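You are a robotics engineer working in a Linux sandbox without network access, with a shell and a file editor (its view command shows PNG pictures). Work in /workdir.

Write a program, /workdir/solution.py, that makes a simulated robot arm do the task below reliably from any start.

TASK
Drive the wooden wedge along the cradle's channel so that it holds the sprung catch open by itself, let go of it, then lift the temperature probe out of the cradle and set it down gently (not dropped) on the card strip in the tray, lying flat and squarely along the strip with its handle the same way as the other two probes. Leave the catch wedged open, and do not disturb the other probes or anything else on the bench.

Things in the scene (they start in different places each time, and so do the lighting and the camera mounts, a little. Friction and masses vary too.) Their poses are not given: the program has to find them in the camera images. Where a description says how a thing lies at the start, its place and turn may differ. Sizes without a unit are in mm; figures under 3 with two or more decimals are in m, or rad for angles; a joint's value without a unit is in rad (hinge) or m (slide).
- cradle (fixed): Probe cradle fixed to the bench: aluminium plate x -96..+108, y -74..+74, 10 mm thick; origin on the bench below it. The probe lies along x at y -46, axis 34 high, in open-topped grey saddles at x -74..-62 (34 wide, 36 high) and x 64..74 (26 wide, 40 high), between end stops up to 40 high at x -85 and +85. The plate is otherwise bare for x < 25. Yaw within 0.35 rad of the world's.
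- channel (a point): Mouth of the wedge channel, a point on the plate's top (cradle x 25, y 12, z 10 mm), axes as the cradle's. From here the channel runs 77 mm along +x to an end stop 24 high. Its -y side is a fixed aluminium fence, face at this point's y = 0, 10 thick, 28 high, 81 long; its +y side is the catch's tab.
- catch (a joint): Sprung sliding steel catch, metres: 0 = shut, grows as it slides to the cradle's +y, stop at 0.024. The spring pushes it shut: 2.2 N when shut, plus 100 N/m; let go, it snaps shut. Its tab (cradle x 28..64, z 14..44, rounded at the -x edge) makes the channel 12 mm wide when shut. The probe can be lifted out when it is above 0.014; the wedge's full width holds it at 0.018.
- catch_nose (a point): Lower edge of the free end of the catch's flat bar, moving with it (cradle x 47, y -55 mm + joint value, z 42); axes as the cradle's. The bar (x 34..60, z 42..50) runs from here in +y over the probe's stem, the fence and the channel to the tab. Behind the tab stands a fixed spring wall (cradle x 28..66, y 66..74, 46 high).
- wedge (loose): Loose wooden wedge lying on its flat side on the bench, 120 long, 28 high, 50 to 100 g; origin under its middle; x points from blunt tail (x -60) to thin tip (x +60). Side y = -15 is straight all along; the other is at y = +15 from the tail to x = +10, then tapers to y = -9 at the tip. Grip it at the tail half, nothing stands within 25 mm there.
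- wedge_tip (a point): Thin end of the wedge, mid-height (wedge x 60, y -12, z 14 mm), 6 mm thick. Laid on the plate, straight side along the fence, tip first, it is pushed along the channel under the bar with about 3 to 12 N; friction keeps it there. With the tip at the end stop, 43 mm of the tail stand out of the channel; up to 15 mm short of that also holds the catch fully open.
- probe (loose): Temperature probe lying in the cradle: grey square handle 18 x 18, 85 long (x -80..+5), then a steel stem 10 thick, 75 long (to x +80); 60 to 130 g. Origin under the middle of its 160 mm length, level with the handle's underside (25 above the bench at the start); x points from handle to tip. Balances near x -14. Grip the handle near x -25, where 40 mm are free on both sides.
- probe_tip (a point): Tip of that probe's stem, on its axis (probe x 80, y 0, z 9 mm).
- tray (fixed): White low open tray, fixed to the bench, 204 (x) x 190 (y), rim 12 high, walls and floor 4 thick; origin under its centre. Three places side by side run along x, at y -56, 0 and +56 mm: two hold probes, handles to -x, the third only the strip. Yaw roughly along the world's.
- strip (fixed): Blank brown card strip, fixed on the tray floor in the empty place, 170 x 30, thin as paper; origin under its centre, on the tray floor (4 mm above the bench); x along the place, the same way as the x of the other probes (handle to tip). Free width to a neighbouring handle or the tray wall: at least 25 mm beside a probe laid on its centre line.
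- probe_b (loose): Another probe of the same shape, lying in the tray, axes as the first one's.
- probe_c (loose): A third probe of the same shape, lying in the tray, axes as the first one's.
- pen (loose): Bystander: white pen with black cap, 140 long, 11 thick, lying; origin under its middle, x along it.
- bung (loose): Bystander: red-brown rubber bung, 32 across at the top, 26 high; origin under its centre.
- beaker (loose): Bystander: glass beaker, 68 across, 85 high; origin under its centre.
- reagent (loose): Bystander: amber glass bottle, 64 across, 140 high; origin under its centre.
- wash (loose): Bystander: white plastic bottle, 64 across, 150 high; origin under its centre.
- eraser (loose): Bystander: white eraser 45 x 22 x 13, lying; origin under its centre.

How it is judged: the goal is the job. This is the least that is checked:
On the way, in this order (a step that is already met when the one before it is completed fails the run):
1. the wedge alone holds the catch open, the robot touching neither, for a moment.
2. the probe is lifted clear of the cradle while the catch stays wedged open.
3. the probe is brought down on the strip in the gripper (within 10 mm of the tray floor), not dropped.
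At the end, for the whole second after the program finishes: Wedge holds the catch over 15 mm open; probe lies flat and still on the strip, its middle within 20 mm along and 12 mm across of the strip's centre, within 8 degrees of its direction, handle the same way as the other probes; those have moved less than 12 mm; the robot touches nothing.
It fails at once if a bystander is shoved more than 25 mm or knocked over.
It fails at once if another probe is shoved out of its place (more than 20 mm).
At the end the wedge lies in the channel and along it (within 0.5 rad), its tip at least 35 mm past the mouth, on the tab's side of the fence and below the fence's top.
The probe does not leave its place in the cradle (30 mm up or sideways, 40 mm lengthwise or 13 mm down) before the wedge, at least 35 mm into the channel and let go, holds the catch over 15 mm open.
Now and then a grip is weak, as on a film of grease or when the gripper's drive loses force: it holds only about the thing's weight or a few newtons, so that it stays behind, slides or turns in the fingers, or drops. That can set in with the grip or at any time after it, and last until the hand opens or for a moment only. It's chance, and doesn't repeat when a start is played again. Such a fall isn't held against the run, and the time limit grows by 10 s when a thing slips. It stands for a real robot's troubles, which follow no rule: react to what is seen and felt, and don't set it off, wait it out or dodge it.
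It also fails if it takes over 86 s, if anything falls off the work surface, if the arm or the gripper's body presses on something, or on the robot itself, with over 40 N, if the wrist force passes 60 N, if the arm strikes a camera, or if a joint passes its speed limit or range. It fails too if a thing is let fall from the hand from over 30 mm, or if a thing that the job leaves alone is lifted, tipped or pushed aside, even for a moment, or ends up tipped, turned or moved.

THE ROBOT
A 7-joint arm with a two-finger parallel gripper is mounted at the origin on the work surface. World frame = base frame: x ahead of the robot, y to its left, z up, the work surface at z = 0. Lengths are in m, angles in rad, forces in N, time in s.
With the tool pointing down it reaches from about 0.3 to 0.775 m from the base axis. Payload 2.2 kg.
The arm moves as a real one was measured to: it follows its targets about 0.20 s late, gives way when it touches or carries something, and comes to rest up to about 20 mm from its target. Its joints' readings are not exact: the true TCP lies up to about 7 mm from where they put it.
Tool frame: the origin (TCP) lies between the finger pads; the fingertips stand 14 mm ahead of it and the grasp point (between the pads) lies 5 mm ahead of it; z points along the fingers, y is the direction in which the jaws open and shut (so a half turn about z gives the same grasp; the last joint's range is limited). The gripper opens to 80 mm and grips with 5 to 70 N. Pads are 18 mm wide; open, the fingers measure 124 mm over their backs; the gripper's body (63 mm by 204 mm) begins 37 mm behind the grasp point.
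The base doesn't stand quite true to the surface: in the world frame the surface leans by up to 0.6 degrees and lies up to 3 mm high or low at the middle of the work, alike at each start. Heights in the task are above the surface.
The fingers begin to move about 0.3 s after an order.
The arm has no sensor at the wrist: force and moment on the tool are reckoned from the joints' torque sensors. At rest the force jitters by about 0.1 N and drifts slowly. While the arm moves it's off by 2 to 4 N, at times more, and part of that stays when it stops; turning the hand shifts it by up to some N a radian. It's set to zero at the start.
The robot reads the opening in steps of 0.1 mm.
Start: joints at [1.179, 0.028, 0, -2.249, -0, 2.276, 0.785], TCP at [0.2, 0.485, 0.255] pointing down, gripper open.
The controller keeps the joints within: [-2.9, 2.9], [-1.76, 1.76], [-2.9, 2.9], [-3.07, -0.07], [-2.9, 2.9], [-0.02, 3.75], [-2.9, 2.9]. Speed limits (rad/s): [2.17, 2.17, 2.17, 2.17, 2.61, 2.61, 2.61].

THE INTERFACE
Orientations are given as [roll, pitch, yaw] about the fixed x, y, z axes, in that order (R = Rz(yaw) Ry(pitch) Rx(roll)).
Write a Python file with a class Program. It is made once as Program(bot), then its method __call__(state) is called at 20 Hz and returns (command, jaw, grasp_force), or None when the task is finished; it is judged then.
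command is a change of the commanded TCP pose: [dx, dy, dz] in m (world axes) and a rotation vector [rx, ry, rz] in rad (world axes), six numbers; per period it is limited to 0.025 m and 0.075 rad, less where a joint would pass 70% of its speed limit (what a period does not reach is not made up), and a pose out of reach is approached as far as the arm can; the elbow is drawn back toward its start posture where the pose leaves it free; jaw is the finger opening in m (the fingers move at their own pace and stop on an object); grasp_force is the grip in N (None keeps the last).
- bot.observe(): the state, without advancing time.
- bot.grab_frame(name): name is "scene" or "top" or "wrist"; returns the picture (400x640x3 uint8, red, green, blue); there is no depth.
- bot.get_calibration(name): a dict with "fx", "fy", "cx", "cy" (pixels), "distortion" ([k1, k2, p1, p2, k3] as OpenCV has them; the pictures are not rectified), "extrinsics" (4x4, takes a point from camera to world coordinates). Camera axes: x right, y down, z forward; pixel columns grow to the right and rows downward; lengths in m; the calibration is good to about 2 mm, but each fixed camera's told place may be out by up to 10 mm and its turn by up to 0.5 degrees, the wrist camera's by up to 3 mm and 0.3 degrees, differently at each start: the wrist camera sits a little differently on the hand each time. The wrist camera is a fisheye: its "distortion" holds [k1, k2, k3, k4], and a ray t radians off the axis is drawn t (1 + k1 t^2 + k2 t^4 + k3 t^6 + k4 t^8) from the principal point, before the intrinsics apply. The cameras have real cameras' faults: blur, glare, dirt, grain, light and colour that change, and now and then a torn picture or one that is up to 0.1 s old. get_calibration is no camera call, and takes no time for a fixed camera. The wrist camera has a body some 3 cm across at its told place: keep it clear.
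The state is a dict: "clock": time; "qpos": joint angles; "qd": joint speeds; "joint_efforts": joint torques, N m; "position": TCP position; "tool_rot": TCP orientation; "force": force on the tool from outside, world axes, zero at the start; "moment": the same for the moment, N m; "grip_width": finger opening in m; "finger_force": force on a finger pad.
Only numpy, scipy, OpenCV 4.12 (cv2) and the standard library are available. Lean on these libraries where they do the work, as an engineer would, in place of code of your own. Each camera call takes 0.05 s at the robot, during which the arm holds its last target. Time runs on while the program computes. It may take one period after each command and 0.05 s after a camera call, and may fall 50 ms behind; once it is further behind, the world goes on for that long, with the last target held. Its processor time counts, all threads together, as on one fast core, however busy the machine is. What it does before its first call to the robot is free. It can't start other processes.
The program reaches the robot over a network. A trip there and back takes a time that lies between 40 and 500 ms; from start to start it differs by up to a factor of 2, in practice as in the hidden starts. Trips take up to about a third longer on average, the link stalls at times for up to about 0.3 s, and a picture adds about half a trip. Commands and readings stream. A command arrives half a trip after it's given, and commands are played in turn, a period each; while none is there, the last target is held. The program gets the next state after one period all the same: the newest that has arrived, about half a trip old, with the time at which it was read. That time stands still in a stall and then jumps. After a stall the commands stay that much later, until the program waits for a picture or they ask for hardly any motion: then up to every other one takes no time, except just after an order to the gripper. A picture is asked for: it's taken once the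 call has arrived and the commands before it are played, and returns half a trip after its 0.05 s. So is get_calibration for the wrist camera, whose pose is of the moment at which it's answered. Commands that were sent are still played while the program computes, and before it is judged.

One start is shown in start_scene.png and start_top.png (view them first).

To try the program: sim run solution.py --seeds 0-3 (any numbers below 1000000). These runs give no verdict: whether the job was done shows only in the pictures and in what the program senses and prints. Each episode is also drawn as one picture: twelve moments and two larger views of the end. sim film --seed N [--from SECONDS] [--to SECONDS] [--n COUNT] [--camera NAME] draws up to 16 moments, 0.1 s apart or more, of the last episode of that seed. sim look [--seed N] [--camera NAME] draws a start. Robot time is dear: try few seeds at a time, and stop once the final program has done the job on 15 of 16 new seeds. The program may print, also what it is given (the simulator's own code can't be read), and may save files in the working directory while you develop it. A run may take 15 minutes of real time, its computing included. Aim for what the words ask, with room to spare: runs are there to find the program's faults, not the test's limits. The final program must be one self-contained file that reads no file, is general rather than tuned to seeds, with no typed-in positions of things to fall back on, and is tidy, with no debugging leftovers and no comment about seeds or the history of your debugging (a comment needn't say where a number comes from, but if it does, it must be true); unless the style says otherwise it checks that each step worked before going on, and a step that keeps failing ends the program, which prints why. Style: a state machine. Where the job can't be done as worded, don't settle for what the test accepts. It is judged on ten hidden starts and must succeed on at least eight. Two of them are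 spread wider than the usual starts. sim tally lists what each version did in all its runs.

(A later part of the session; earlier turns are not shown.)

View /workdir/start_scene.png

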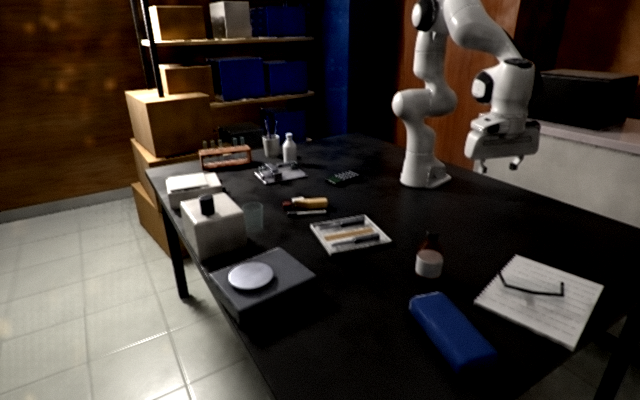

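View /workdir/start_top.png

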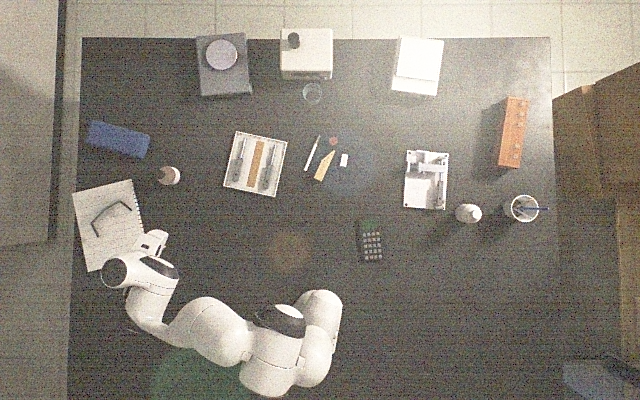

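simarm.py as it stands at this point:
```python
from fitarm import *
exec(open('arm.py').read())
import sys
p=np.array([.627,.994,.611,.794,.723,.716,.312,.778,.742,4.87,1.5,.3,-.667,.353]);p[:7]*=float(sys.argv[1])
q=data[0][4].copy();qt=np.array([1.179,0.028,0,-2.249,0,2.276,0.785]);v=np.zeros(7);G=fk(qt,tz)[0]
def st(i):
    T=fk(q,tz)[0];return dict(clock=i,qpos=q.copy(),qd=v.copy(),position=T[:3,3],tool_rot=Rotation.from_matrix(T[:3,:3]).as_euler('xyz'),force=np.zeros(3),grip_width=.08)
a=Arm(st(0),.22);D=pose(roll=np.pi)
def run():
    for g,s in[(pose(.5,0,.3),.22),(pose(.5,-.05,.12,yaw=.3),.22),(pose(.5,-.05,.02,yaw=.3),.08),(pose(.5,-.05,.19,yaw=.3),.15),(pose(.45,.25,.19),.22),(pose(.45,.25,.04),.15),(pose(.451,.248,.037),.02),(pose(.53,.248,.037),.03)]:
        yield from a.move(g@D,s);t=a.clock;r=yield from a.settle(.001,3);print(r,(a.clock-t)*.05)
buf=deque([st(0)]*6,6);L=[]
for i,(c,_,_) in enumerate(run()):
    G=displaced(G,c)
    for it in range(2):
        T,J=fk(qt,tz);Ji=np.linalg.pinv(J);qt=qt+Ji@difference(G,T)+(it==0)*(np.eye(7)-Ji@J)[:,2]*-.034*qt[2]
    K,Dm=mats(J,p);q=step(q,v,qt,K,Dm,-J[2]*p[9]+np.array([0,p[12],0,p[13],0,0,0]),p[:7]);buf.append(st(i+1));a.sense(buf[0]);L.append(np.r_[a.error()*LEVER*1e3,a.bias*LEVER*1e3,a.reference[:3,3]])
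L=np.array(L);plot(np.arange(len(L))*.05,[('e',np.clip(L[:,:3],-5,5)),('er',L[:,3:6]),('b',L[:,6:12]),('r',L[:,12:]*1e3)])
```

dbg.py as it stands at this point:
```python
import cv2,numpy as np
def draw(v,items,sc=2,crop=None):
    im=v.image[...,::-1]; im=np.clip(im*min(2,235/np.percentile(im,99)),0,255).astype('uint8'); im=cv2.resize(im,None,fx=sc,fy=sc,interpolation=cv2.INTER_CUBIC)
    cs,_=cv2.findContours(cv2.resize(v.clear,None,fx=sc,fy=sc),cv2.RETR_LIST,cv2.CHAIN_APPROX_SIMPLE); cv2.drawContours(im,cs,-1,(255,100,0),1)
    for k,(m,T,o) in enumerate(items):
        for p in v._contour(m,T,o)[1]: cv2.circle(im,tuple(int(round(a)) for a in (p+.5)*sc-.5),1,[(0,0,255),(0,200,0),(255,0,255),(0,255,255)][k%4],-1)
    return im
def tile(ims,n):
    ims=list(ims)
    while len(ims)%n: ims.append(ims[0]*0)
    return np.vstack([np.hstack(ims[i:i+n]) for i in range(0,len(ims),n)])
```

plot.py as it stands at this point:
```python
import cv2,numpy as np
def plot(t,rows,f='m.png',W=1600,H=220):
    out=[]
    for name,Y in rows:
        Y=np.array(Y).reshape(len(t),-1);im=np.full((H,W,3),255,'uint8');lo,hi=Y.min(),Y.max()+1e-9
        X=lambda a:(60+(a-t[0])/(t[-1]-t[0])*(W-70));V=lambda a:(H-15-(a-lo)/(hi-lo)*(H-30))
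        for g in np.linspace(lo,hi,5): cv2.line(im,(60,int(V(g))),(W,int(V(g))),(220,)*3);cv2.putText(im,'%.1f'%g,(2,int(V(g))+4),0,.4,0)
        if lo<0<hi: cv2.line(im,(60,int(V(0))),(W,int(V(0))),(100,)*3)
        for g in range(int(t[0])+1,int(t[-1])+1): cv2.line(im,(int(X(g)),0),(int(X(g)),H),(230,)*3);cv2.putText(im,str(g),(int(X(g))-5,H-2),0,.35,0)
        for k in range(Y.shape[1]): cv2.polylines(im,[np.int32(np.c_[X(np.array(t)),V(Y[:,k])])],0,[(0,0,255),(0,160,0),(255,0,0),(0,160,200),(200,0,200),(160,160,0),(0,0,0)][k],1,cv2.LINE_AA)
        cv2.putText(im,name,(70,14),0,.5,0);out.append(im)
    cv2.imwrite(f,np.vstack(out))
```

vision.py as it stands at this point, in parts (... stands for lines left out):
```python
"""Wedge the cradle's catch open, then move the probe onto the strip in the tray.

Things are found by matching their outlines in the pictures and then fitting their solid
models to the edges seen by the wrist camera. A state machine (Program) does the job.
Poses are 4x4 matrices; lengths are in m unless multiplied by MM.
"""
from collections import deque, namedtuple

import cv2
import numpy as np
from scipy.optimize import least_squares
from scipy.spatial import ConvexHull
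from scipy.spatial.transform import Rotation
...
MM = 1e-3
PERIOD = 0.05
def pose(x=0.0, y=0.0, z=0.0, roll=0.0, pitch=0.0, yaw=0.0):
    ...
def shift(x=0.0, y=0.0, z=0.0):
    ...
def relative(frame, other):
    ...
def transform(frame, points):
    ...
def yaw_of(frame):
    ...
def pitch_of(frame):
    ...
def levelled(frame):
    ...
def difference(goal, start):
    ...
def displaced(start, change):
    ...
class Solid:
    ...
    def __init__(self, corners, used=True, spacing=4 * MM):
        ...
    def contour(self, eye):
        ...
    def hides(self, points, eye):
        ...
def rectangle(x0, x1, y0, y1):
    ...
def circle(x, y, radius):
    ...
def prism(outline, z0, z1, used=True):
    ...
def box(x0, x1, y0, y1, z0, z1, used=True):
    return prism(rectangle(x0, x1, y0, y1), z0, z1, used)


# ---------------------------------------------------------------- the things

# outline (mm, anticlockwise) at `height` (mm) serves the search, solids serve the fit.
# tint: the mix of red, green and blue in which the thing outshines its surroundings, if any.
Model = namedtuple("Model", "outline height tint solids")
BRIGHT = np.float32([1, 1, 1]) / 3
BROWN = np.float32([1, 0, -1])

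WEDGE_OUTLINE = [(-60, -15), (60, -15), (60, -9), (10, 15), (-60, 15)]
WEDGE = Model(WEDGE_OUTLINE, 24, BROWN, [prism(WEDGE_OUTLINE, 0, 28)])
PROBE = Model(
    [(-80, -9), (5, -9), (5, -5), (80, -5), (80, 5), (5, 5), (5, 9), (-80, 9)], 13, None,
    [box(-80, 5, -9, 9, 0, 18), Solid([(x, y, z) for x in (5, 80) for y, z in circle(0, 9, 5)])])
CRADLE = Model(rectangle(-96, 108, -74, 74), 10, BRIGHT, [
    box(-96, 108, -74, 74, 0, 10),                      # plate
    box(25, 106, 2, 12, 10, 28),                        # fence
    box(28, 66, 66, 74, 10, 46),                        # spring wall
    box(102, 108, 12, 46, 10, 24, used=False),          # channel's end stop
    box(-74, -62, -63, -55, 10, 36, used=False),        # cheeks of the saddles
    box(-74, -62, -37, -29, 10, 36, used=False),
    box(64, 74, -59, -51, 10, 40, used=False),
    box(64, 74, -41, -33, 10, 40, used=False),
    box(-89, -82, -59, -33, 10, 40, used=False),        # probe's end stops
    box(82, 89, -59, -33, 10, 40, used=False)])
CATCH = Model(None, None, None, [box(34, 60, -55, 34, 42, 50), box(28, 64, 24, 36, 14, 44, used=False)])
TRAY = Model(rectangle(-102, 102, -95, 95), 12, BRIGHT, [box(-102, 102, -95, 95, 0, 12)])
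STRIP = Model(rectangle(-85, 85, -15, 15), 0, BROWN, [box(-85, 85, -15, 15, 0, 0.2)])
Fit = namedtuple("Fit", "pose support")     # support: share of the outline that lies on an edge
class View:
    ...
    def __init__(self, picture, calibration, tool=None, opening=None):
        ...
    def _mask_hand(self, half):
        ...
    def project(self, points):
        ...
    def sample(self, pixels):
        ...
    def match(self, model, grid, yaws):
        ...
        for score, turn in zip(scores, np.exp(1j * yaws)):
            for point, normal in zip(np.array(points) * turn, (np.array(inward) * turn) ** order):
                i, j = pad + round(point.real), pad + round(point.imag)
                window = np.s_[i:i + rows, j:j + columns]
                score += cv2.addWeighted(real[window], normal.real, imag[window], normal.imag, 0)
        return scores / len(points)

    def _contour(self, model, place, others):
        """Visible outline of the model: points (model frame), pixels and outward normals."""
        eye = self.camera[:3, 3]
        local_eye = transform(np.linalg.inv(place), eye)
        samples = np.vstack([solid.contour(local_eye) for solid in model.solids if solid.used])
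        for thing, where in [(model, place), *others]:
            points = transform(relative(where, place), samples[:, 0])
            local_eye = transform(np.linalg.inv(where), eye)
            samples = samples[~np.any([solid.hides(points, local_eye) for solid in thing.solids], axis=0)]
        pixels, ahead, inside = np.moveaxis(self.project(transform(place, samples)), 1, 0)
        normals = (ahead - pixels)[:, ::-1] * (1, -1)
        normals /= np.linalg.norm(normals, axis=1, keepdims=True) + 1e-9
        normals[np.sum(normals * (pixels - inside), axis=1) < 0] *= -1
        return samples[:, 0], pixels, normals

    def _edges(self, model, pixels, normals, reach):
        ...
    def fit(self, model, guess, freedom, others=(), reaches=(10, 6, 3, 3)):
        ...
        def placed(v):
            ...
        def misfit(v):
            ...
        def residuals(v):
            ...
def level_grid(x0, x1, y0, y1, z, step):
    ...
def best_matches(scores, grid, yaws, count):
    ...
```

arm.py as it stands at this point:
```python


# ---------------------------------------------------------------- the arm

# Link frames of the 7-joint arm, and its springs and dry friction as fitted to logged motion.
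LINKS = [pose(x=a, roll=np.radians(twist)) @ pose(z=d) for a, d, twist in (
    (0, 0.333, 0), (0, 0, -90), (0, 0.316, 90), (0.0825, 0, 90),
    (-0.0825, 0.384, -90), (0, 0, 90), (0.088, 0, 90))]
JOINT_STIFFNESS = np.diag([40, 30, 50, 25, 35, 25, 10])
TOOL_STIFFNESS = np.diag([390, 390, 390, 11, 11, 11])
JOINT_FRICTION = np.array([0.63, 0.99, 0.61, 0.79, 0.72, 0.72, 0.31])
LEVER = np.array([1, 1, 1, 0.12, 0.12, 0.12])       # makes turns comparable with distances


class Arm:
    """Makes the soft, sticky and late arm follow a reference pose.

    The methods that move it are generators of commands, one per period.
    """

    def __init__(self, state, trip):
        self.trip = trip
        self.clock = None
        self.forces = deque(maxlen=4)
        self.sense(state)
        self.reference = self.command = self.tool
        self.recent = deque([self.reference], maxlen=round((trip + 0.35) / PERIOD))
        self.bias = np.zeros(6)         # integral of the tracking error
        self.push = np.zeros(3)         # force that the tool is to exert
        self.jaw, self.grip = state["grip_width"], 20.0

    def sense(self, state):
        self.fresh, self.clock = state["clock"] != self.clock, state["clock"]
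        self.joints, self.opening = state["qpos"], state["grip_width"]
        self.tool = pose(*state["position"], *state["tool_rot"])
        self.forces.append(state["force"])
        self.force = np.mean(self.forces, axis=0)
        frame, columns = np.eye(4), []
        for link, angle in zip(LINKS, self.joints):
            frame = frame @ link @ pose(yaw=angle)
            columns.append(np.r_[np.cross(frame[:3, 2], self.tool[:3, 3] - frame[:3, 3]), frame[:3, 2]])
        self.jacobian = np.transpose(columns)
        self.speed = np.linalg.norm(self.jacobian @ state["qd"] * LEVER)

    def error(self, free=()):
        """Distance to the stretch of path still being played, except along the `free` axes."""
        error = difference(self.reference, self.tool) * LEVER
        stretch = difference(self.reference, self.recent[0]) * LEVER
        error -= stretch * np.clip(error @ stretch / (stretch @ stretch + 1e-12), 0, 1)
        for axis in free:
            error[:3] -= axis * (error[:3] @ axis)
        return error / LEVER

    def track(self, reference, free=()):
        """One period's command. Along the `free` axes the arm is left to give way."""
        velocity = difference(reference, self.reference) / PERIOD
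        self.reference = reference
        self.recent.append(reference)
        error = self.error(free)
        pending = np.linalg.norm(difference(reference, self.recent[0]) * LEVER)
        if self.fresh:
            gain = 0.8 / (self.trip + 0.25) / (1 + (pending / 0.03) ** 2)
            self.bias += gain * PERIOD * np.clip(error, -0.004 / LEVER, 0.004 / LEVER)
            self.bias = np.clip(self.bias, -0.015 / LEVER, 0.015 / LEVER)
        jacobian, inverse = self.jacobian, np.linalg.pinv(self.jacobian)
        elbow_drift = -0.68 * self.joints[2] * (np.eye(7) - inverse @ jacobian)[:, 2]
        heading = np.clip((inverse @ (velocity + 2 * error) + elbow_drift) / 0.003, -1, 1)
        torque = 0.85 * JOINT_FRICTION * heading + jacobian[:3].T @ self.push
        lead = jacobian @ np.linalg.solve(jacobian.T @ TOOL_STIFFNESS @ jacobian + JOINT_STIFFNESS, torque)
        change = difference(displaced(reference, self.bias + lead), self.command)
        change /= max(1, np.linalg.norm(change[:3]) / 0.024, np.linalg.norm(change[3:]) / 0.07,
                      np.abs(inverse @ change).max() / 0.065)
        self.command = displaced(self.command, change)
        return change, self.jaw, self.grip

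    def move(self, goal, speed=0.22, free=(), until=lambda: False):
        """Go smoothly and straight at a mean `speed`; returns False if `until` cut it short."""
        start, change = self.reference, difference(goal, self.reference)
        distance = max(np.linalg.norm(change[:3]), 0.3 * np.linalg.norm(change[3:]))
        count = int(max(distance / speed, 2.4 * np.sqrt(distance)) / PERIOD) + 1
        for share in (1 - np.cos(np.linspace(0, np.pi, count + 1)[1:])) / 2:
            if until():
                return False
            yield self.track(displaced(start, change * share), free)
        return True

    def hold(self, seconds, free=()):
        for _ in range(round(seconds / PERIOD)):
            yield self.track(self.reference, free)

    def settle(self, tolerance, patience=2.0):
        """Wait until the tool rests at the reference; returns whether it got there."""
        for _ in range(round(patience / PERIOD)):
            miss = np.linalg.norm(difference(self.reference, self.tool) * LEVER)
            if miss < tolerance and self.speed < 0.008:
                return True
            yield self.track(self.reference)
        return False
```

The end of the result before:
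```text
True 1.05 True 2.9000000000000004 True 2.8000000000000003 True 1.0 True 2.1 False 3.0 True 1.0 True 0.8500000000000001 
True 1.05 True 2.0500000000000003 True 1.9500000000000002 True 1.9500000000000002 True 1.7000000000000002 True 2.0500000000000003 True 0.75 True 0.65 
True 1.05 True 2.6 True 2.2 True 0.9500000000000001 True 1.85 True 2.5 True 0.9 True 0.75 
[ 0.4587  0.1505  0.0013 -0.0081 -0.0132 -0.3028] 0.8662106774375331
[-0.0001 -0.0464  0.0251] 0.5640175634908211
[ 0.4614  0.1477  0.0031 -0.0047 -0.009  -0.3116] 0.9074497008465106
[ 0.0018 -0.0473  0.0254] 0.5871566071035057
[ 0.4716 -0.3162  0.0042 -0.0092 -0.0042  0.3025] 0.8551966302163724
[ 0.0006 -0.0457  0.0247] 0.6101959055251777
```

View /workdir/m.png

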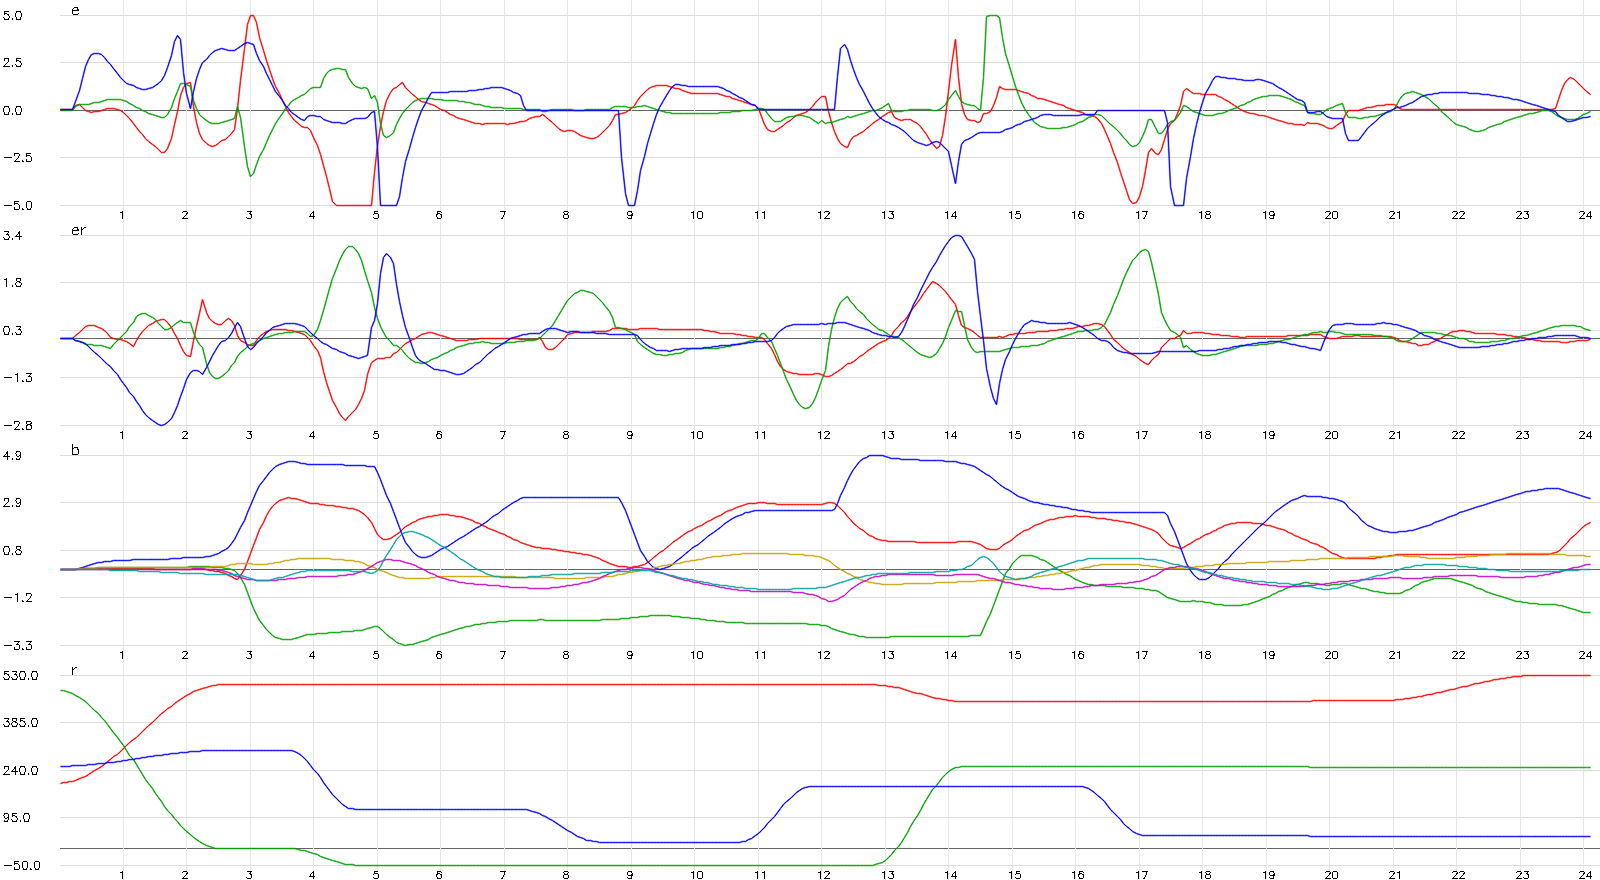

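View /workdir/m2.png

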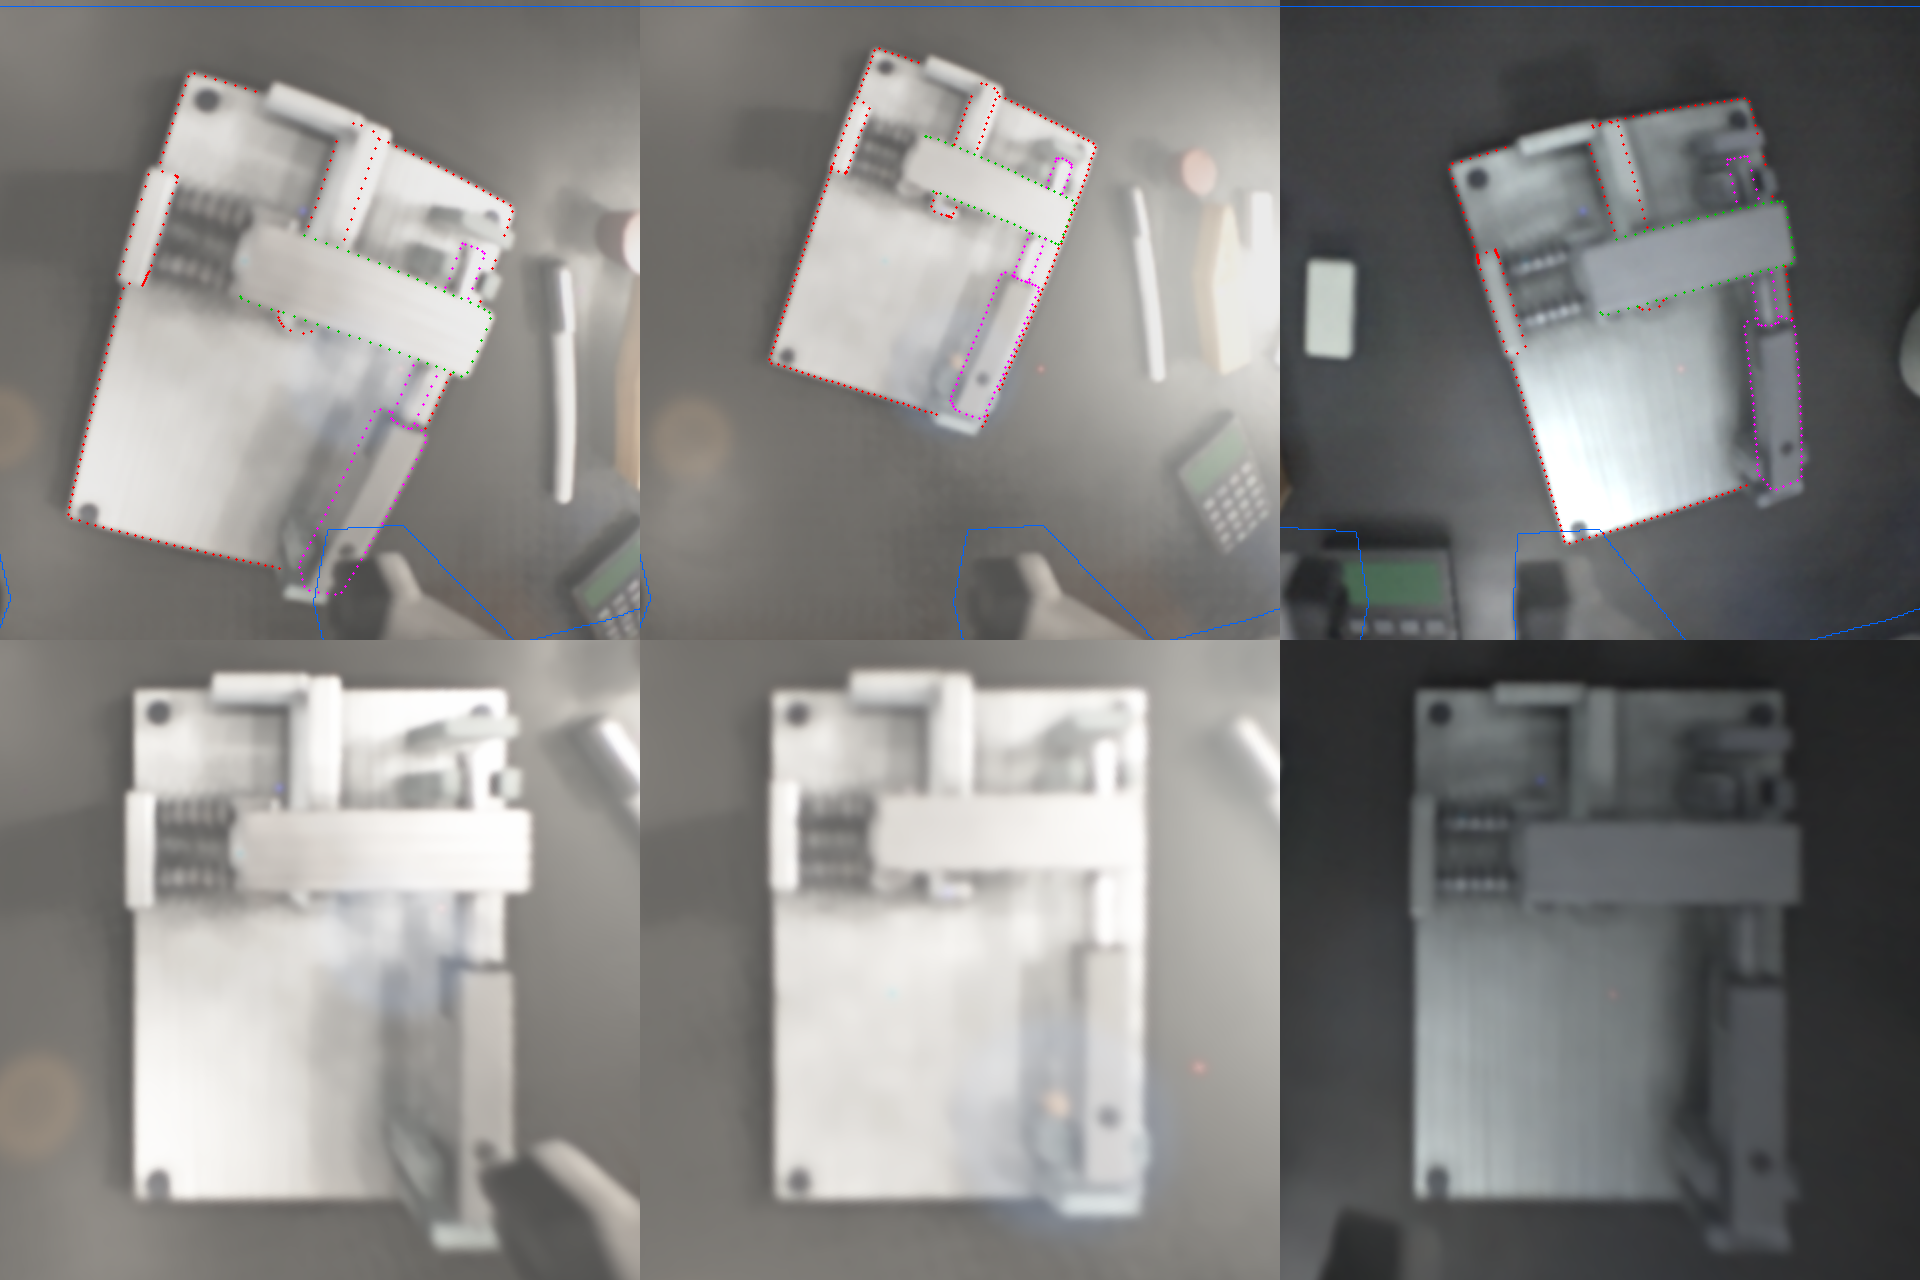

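```bash
cd /workdir; python3 - <<'E'
s=open('vision.py').read()
s=s.replace("""    box(102, 108, 12, 46""","""    *(prism(circle(x, y, 4.5), 10, 12) for x in (-86, 98) for y in (-64, 64)),      # screws
    box(102, 108, 12, 46""")
open('vision.py','w').write(s)
s=open('arm.py').read()
s=s.replace("self.reference = self.command = self.tool\n","self.reference = self.command = self.tool\n        self.trailing = self.tool       # the reference as it was, delayed a little more than the arm\n")
s=s.replace("round((trip + 0.35) / PERIOD)","round((trip + 0.2) / PERIOD)").replace("difference(self.reference, self.recent[0])","difference(self.reference, self.trailing)").replace("difference(reference, self.recent[0])","difference(reference, self.trailing)")
s=s.replace("        error = self.error(free)\n","        self.trailing = displaced(self.trailing, 0.3 * difference(self.recent[0], self.trailing))\n        error = self.error(free)\n").replace("pending / 0.03","pending / 0.02")
s+='''
    def relax(self, axis):
        """Accept where the tool has got to along `axis` and take the load off."""
        goal = displaced(self.reference, np.r_[axis * (difference(self.tool, self.reference)[:3] @ axis), 0, 0, 0])
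        self.reference = self.trailing = goal
        self.recent.extend([goal] * self.recent.maxlen)
        for _ in range(5):
            self.push = self.push * 0.5
            yield self.track(goal, (axis,))
        self.push = np.zeros(3)

    def touch_down(self, depth):
        """Creep down by at most `depth`; returns whether something stopped the tool."""
        unloaded = self.force[2]
        for _ in range(round(depth / (0.6 * MM))):
            yield self.track(shift(z=-0.6) @ self.reference, (UP,))
            if self.fresh and (self.error()[2] < -2 * MM or self.force[2] - unloaded > 6):
                yield from self.relax(UP)
                return True
        return False

    def set_jaw(self, opening):
        """Open or close the fingers and wait for them to stop; the arm gives way meanwhile."""
        self.jaw = opening
        yield from self.hold(self.trip + 0.35, np.eye(3))
        readings = deque(maxlen=3)
        for _ in range(round(1.5 / PERIOD)):
            yield self.track(self.reference, np.eye(3))
            if self.fresh:
                readings.append(self.opening)
            if len(readings) == 3 and np.ptp(readings) < 0.25 * MM:
                return
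'''
s=s.replace("LEVER = np","UP = np.array([0.0, 0.0, 1.0])\nLEVER = np")
open('arm.py','w').write(s)
E
python3 simarm.py 1 | tr '\n' ' '
cat > task.py <<'E'


# ---------------------------------------------------------------- the job

DOWN = pose(roll=np.pi)                     # turns a thing's axes into the tool's
REACH = 0.3, 0.78
TRAVEL_HEIGHT = 0.19                        # a carried thing clears the tallest bystander
GRIP_FORCE = 50.0
MAX_TRIES = 4

# How a thing is gripped: the tool's pose in the thing's frame, its width, the opening around it.
Grip = namedtuple("Grip", "model tool width opening")
WEDGE_GRIP = Grip(WEDGE, shift(-35, 0, 20) @ DOWN, 30 * MM, 48 * MM)
PROBE_GRIP = Grip(PROBE, shift(-20, 0, 18) @ DOWN, 18 * MM, 34 * MM)

# Poses in the cradle's frame.
PROBE_SEAT = shift(0, -46, 25)
WEDGE_AT_MOUTH = shift(-44, 30.3, 10)       # tip just short of the middle of the shut channel
WEDGE_HOME = shift(40, 27.5, 10)            # along the fence, tip just short of the end stop
CATCH_OPEN = shift(y=18)
# Poses in the tray's frame.
PLACES = [shift(0, y, 4) for y in (-56, 0, 56)]

# Freedom of a fit, along and about the thing's axes.
LYING = np.array([0.01, 0.01, 0.004, 0.004, 0.004, 0.1])
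KNOWN = np.array([0.002, 0.002, 0.002, 0.002, 0.002, 0.01])
HELD = np.array([0.008, 0.002, 0.004, 0.003, 0.08, 0.004])
FALLEN = np.array([0.01, 0.01, 0.015, 0.03, 0.1, 0.1])


class StepFailed(Exception):
    """A step's check failed: why, and the state from which to try again."""

    def __init__(self, why, resume):
        super().__init__(why)
        self.resume = resume


def best(fits):
    return max(fits, key=lambda fit: fit.support)


def at_height(frame, z):
    return pose(z=z - frame[2, 3]) @ frame


class Program:
    """Each state is a generator of commands that returns the next state or raises StepFailed."""

    def __init__(self, bot):
        self.bot = bot
        asked = bot.observe()["clock"]
        self.lens = bot.get_calibration("wrist")
        self.top = View(bot.grab_frame("top"), bot.get_calibration("top"))
        state = bot.observe()
        self.arm = Arm(state, np.clip((state["clock"] - asked - 0.05) / 2, 0.05, 0.6))
        self.arm.grip = GRIP_FORCE
        self.mount = relative(self.arm.tool, self.lens["extrinsics"])
        self.cradle = self.tray = self.wedge = self.probe = None    # latest known poses
        self.place = None           # the strip's pose in the tray
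        self.held = None            # the gripped thing's pose in the tool's frame
        self.commands = self.run()

    def __call__(self, state):
        self.arm.sense(state)
        return next(self.commands, None)

    def run(self):
        state, failures = self.survey, Counter()
        while state:
            try:
                state = yield from state()
            except StepFailed as failure:
                failures[state] += 1
                if failure.resume is None or failures[state] >= MAX_TRIES:
                    print(f"giving up in {state.__name__}: {failure}")
                    return
                print(f"{state.__name__}: {failure}; going back to {failure.resume.__name__}")
                state = failure.resume
        print("done: the catch is wedged open and the probe lies on the strip")

    # ---- actions shared by the states

    def look(self):
        """A wrist picture, taken once the arm is still."""
        arm = self.arm
        yield from arm.hold(arm.trip + 0.1)
        yield from arm.settle(6 * MM, patience=1.0)
        picture = self.bot.grab_frame("wrist")
        arm.sense(self.bot.observe())
        return View(picture, {**self.lens, "extrinsics": arm.tool @ self.mount}, arm.tool, arm.opening)

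    def travel(self, goal, until=lambda: False):
        """Move to `goal`, over the bystanders unless it is close by."""
        start, way = self.arm.reference, [goal]
        if np.linalg.norm(difference(goal, start)[:2]) > 0.12:
            way = [at_height(end, TRAVEL_HEIGHT) for end in (start, goal) if end[2, 3] < TRAVEL_HEIGHT] + way
        for point in way:
            if not (yield from self.arm.move(point, until=until)):
                return

    def empty(self, grip):
        return self.arm.opening < grip.width - 5 * MM

    def take(self, grip, place, resume):
        """Come down on a thing and close the fingers on it."""
        arm, goal = self.arm, levelled(place @ grip.tool @ DOWN) @ DOWN
        arm.jaw = grip.opening
        yield from arm.move(shift(z=35) @ goal)
        yield from arm.settle(3 * MM)
        unloaded = arm.force[2]
        if not (yield from arm.move(goal, 0.045, until=lambda: arm.force[2] - unloaded > 10)):
            raise StepFailed("the fingers came down on something", resume)
        yield from arm.settle(1.5 * MM, patience=1.5)
        yield from arm.set_jaw(0.0)
        if abs(arm.opening - grip.width) > 3 * MM:
            width = arm.opening
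            yield from self.let_go(grip)
            raise StepFailed(f"the fingers closed to {width / MM:.0f} mm", resume)
        yield from arm.relax(goal[:3, 1])
        self.held = relative(arm.tool, place)

    def let_go(self, grip):
        yield from self.arm.set_jaw(grip.opening)
        yield from self.arm.move(shift(z=50) @ self.arm.reference, 0.07)

    def in_hand(self, view, grip):
        """Fit the gripped thing, which may have slid or swung about the fingers."""
        return best(view.fit(grip.model, view.tool @ pose(pitch=swing) @ np.linalg.inv(grip.tool), HELD,
                             reaches=(16, 8, 4, 3)) for swing in (0, -0.3, 0.3))

    def around_cradle(self, wedged):
        """What stands on the cradle and may hide it."""
        things = [(PROBE, self.cradle @ PROBE_SEAT)]
        if wedged:
            return things + [(CATCH, self.cradle @ CATCH_OPEN), (WEDGE, self.cradle @ WEDGE_HOME)]
        return things + [(CATCH, self.cradle)]

    # ---- states

    def survey(self):
        """Find tray, strip, cradle and wedge roughly, from the top camera and a high wrist view."""
        yield from self.arm.move(pose(np.mean(REACH) - 0.07, 0, 0.3, np.pi, -0.25), 0.3)
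        view = yield from self.look()
        grid = level_grid(0.15, REACH[1] + 0.12, -0.7, 0.7, 0.0, 4 * MM)
        radius = np.linalg.norm(grid, axis=2)
        vacant = (radius > REACH[0]) & (radius < REACH[1])
        found = []
        for name, model, span in (("tray", TRAY, 0.7), ("cradle", CRADLE, 0.56), ("wedge", WEDGE, np.pi)):
            yaws = np.arange(-span, span + 0.01, 0.07)
            from_top = [cv2.dilate(s, np.ones((11, 11))) for s in self.top.match(model, grid, yaws)]
            scores = (view.match(model, grid, yaws) + from_top) * vacant
            if scores.max() < 0.75:
                self.top = View(self.bot.grab_frame("top"), self.bot.get_calibration("top"))
                raise StepFailed(f"the {name} is not to be seen", self.survey)
            found.append(next(best_matches(scores, grid, yaws, 1)))
            inside = transform(np.linalg.inv(found[-1]), grid)[..., :2] / MM
            vacant &= np.any(np.abs(inside) > np.max(model.outline, axis=0) + 10, axis=2)
        tray, self.cradle, self.wedge = found
        self.tray = view.fit(TRAY, tray, LYING, reaches=(5, 3, 3)).pose
        line = np.linspace((-0.07, 0, 0), (0.07, 0, 0), 30)[None]
        self.place = max(PLACES, key=lambda place: np.mean(
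            view.sample(view.project(transform(self.tray @ place, line)))[0] @ BROWN))
        return self.sight_cradle

    def sight_cradle(self):
        yield from self.travel(levelled(self.cradle) @ shift(15, 0, 190) @ DOWN)
        view = yield from self.look()
        guesses = view.search(CRADLE, self.cradle, 0.05, 0.2, 2)
        fit = best(view.fit(CRADLE, guess, LYING, [(CATCH, guess), (PROBE, guess @ PROBE_SEAT)], (6, 3, 3))
                   for guess in guesses)
        if fit.support < 0.45:
            raise StepFailed("the cradle's edges are unclear", self.sight_cradle)
        self.cradle = fit.pose
        return self.sight_wedge

    def sight_wedge(self):
        self.arm.jaw = 0.08
        heading = np.arctan(np.tan(yaw_of(self.wedge)))
        yield from self.travel(pose(*self.wedge[:3, 3], yaw=heading) @ shift(-35, 0, 115) @ DOWN)
        view = yield from self.look()
        fit = best(view.fit(WEDGE, guess, LYING) for guess in view.search(WEDGE, self.wedge, 0.04, np.pi, 4))
        if fit.support < 0.65:
            raise StepFailed("the wedge is not where it was expected", self.survey)
        self.wedge = fit.pose
        return self.pick_wedge

    def pick_wedge(self):
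        arm = self.arm
        yield from self.take(WEDGE_GRIP, self.wedge, self.sight_wedge)
        lying = arm.reference
        yield from arm.move(shift(z=25) @ lying, 0.05)
        view = yield from self.look()
        fit = self.in_hand(view, WEDGE_GRIP)
        if self.empty(WEDGE_GRIP) or fit.support < 0.5 or abs(pitch_of(fit.pose)) > 0.1:
            if not self.empty(WEDGE_GRIP):
                yield from arm.move(lying, 0.04)
            yield from self.let_go(WEDGE_GRIP)
            raise StepFailed("the wedge slipped", self.sight_wedge)
        # The fingers centre the wedge, so a sideways offset is an error of the camera's mount.
        seen = relative(view.tool, fit.pose)
        correction = pose(y=-np.clip(seen[1, 3], -4 * MM, 4 * MM))
        self.mount, self.held = correction @ self.mount, correction @ seen
        return self.carry_wedge

    def carry_wedge(self):
        goal = levelled(self.cradle @ WEDGE_AT_MOUTH) @ WEDGE_GRIP.tool
        yield from self.travel(shift(z=45) @ goal, lambda: self.empty(WEDGE_GRIP))
        if self.empty(WEDGE_GRIP):
            raise StepFailed("the wedge fell", self.survey)
        return self.line_up

    def line_up(self):
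        """Aim the tip at the channel's mouth, seeing both in one picture, and feel for the plate."""
        arm = self.arm
        yield from arm.move(shift(z=8) @ levelled(self.cradle @ WEDGE_AT_MOUTH) @ WEDGE_GRIP.tool, 0.05)
        view = yield from self.look()
        wedge = self.in_hand(view, WEDGE_GRIP)
        cradle = view.fit(CRADLE, self.cradle, KNOWN, self.around_cradle(False) + [(WEDGE, wedge.pose)])
        if cradle.support > 0.45:
            self.cradle = cradle.pose
        self.held = relative(view.tool, wedge.pose)
        grip = np.linalg.inv(levelled(DOWN @ self.held)) @ DOWN
        yield from arm.move(shift(z=3) @ levelled(self.cradle @ WEDGE_AT_MOUTH) @ grip, 0.015)
        if not (yield from arm.touch_down(22 * MM)):
            raise StepFailed("the plate was not felt under the wedge", self.line_up)
        return self.drive_wedge

    def drive_wedge(self):
        arm, along = self.arm, self.cradle[:3, 0]
        yield from arm.move(shift(z=1) @ arm.reference)
        yield from arm.settle(1.2 * MM)
        stroke = difference(self.cradle @ WEDGE_HOME, arm.reference @ self.held)[:3]
        stroke[2] = along[2] * (stroke @ along)
        start, unloaded = arm.reference, arm.force @ along
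        goal = pose(*stroke) @ start
        count = round(np.linalg.norm(stroke) / 0.03 / PERIOD) + 1
        thrust = 0.0
        for i in range(count + round(2.5 / PERIOD)):
            thrust = np.clip(thrust + 1200 * PERIOD * (arm.error()[:3] @ along) * arm.fresh, 0, 18)
            arm.push = thrust * along
            yield arm.track(pose(*stroke * min(1, i / count)) @ start, (along,))
            left, load = difference(goal, arm.tool)[:3] @ along, unloaded - arm.force @ along
            if left < 4 * MM or load > (12 if left > 60 * MM else 24):
                break
        yield from arm.relax(along)
        if left > 60 * MM:
            yield from arm.move(start, 0.04)
            raise StepFailed("the tip caught at the channel's mouth", self.line_up)
        self.wedge = arm.tool @ self.held
        yield from self.let_go(WEDGE_GRIP)
        return self.check_catch

    def check_catch(self):
        """With the hand away, see that the wedge is home and holds the catch open."""
        yield from self.travel(levelled(self.cradle) @ shift(0, -20, 140) @ DOWN)
        view = yield from self.look()
        cradle = view.fit(CRADLE, self.cradle, KNOWN, self.around_cradle(True))
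        if cradle.support > 0.45:
            self.cradle = cradle.pose
        wedge = view.fit(WEDGE, self.wedge, LYING, [(CRADLE, self.cradle), (CATCH, self.cradle @ CATCH_OPEN)])
        catch = view.fit(CATCH, self.cradle @ CATCH_OPEN, KNOWN)
        self.probe = self.cradle @ PROBE_SEAT
        return self.pick_probe

    def pick_probe(self):
        arm = self.arm
        yield from self.take(PROBE_GRIP, self.probe, self.check_catch)
        unloaded = arm.force[2]
        yield from arm.move(shift(z=40) @ arm.reference, 0.035, until=lambda: unloaded - arm.force[2] > 10)
        view = yield from self.look()
        fit = self.in_hand(view, PROBE_GRIP)
        if self.empty(PROBE_GRIP):
            raise StepFailed("the probe slipped", self.check_catch)
        return self.carry_probe

    def carry_probe(self):
        yield from self.travel(levelled(self.tray @ self.place) @ shift(0, 40, 150) @ DOWN, lambda: self.empty(PROBE_GRIP))
        view = yield from self.look()
        probe = self.in_hand(view, PROBE_GRIP)
        self.held = relative(view.tool, probe.pose)
        tray = view.fit(TRAY, self.tray, LYING, [(PROBE, probe.pose)], (14, 8, 4, 3))
        self.tray = tray.pose
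        strip = view.fit(STRIP, self.tray @ self.place, KNOWN, [(PROBE, probe.pose)])
        return self.lay_probe

    def lay_probe(self):
        arm = self.arm
        goal = levelled(self.tray @ self.place) @ PROBE_GRIP.tool
        yield from arm.move(shift(z=40) @ goal)
        yield from arm.move(shift(z=7) @ goal, 0.04)
        yield from arm.settle(2 * MM)
        if not (yield from arm.touch_down(26 * MM)):
            raise StepFailed("the tray was not felt under the probe", self.carry_probe)
        yield from self.let_go(PROBE_GRIP)
        return self.check_probe

    def check_probe(self):
        self.arm.jaw = 0.08
        yield from self.travel(levelled(self.tray @ self.place) @ shift(-10, 0, 140) @ DOWN)
        view = yield from self.look()
        self.tray = view.fit(TRAY, self.tray, KNOWN).pose
        probe = view.fit(PROBE, self.tray @ self.place, LYING)
        self.probe = probe.pose
        return None
E
python3 - <<'E'
s=open('vision.py').read()
s=s.replace("import deque,","import Counter, deque,")
s=s.replace('''    def _contour(''','''    def search(self, model, near, distance, turn, count):
        """The best matching level poses within `distance` and `turn` of the pose `near`."""
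        x, y, z = near[:3, 3]
        half = distance + np.linalg.norm(model.outline, axis=1).max() * MM
        grid = level_grid(x - half, x + half, y - half, y + half, z, 2.5 * MM)
        yaws = yaw_of(near) + np.arange(-turn, turn, 0.06)
        scores = self.match(model, grid, yaws) * (np.linalg.norm(grid - (x, y, z), axis=2) < distance)
        return best_matches(scores, grid, yaws, count)

    def _contour(''')
open('vision.py','w').write(s)
E
cat > wrap.py <<'E'

# ======== development logging
import pickle as _pk, functools as _ft
np.set_printoptions(precision=1,suppress=True,linewidth=170)
_P=Program;_L=dict(log=[],views=[]);_N={id(v):k for k,v in list(globals().items()) if isinstance(v,Model)}
_fit=View.fit
def _f(s,m,g,fr,others=(),reaches=(10,6,3,3)):
    r=_fit(s,m,g,fr,others,reaches)
    if _L['views'] and s.tool is not None: _L['views'][-1]['fits'].append((_N[id(m)],r.pose,r.support,[(_N[id(a)],b) for a,b in others]))
    return r
View.fit=_f
_vi=View.__init__
def _v(s,*a):
    _vi(s,*a)
    if len(a)>2:_L['views'].append(dict(args=a,fits=[],t=_L['p'].arm.clock,state=_L['s']))
    else:_L['top']=a
View.__init__=_v
class Program(_P):
    def __init__(s,bot):
        _L['p']=s;_L['s']='';_L['seq']=[];super().__init__(bot);s.id='%05d'%(int(s.top.camera[0,3]*1e8)%100000);print('id',s.id,'trip %.2f'%s.arm.trip)
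    def dump(s): _pk.dump({k:v for k,v in _L.items() if k!='p'},open(f'd/r_{s.id}.pkl','wb'))
    def __call__(s,st):
        try: r=super().__call__(st)
        except Exception: s.dump();raise
        r=_inject(s,st,r)
        a=s.arm;_L['log'].append(np.r_[st['clock'],a.tool[:3,3],a.reference[:3,3],a.error(),a.bias,st['force'],st['grip_width'],st['finger_force'],np.linalg.norm(a.push),a.jaw])
        if r is None or len(_L['log'])%100==0: s.dump()
        if r is None: print(' '.join(_L['seq']))
        return r
def _inject(s,st,r): return r
def _w(f):
    @_ft.wraps(f)
    def g(s):
        _L['s']=f.__name__;_L['t0']=s.arm.clock;_L['seq'].append('%s@%.1f'%(f.__name__,s.arm.clock));return (yield from f(s))
    return g
_k=list(vars(_P))
for _n in _k[_k.index('survey'):]:
    if _n[0]!='_': setattr(Program,_n,_w(getattr(_P,_n)))
E
cat > mk.sh <<'E'
cat vision.py arm.py task.py > solution.py; cat solution.py wrap.py > dev.py
E
cat > show.py <<'E'
import sys,pickle,solution as S
from solution import *
from dbg import *
from plot import plot
np.set_printoptions(precision=1,suppress=True,linewidth=170)
ims=[];sel=[a for a in sys.argv[1:] if not a[0].isdigit()]
for id in [a for a in sys.argv[1:] if a[0].isdigit()]:
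  L=pickle.load(open(f'd/r_{id}.pkl','rb'));last={};print(id)
  for w in L['views']:
    v=View(*w['args']);b={}
    for n,T,s,o in w['fits']:
        if n not in b or s>b[n][1]: b[n]=(T,s,o)
    for n in b: last[n]=b[n][0]
    if sel and w['state'] not in sel: continue
    for n,(T,s,o) in b.items():
        ref,rn=np.eye(4),'world'
        if n in('WEDGE','PROBE') and np.linalg.norm(difference(T,v.tool)[:3])<.06: ref,rn=v.tool@DOWN,'hand'
        elif n not in('CRADLE','TRAY'):
            for k in('CRADLE','TRAY'):
                if k in last and np.linalg.norm(difference(T,last[k])[:3])<.1: ref,rn=last[k],k
        print('%5.1f %-13s %-7s %.2f %-7s'%(w['t'],w['state'],n,s,rn),difference(relative(ref,T),np.eye(4))*1e3)
    im=draw(v,[(getattr(S,n),T,[(getattr(S,a),c) for a,c in o]) for n,(T,s,o) in b.items()],1);cv2.putText(im,'%s %s %.1f'%(id,w['state'],w['t']),(200,390),0,.6,(0,255,255),2);ims.append(im)
cv2.imwrite('m.png',tile(ims,3))
A=np.array(L['log'])
plot(A[:,0],[('z',np.clip(A[:,[3,6]]*1e3,0,80)),('err',np.clip(A[:,7:10]*1e3,-8,8)),('rot err',np.clip(A[:,10:13]*1e3,-30,30)),('bias',A[:,13:19]*LEVER*1e3),('F,push',A[:,[19,20,21,24]]),('w,ff',np.c_[A[:,22]*1e3,A[:,23]])],'m2.png',W=1900,H=190)
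E
sh mk.sh; sim run dev.py --seeds 1-2
```

```text
True 1.1 True 1.1 True 2.15 True 1.05 True 1.1500000000000001 True 2.6500000000000004 True 0.75 True 0.8 seed 1: ran (53.12 s, 0.5 s of it while the program computed)
  peaks (forces smoothed over 0.04 s; joint_speed as a share of its limit): {'wrist_N': 6.84, 'joint_speed': 0.44}
  printed:
    id 05806 trip 0.20
    done: the catch is wedged open and the probe lies on the strip
    survey@0.5 sight_cradle@3.7 sight_wedge@6.9 pick_wedge@10.1 carry_wedge@16.9 line_up@19.8 drive_wedge@23.2 check_catch@29.5 pick_probe@31.3 carry_probe@37.6 lay_probe@44.1 check_probe@50.0
seed 2: ran (51.85 s, 0.62 s of it while the program computed)
  peaks (forces smoothed over 0.04 s; joint_speed as a share of its limit): {'wrist_N': 6.29, 'joint_speed': 0.54}
  printed:
    id 03835 trip 0.20
    done: the catch is wedged open and the probe lies on the strip
    survey@0.5 sight_cradle@3.4 sight_wedge@6.0 pick_wedge@9.1 carry_wedge@15.7 line_up@18.8 drive_wedge@21.9 check_catch@27.7 pick_probe@29.8 carry_probe@36.9 lay_probe@41.1 check_probe@48.0
seed 1 drawn, picture: /workdir/pics/film_13_1.png
seed 2 drawn, picture: /workdir/pics/film_13_2.png
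2 run
```

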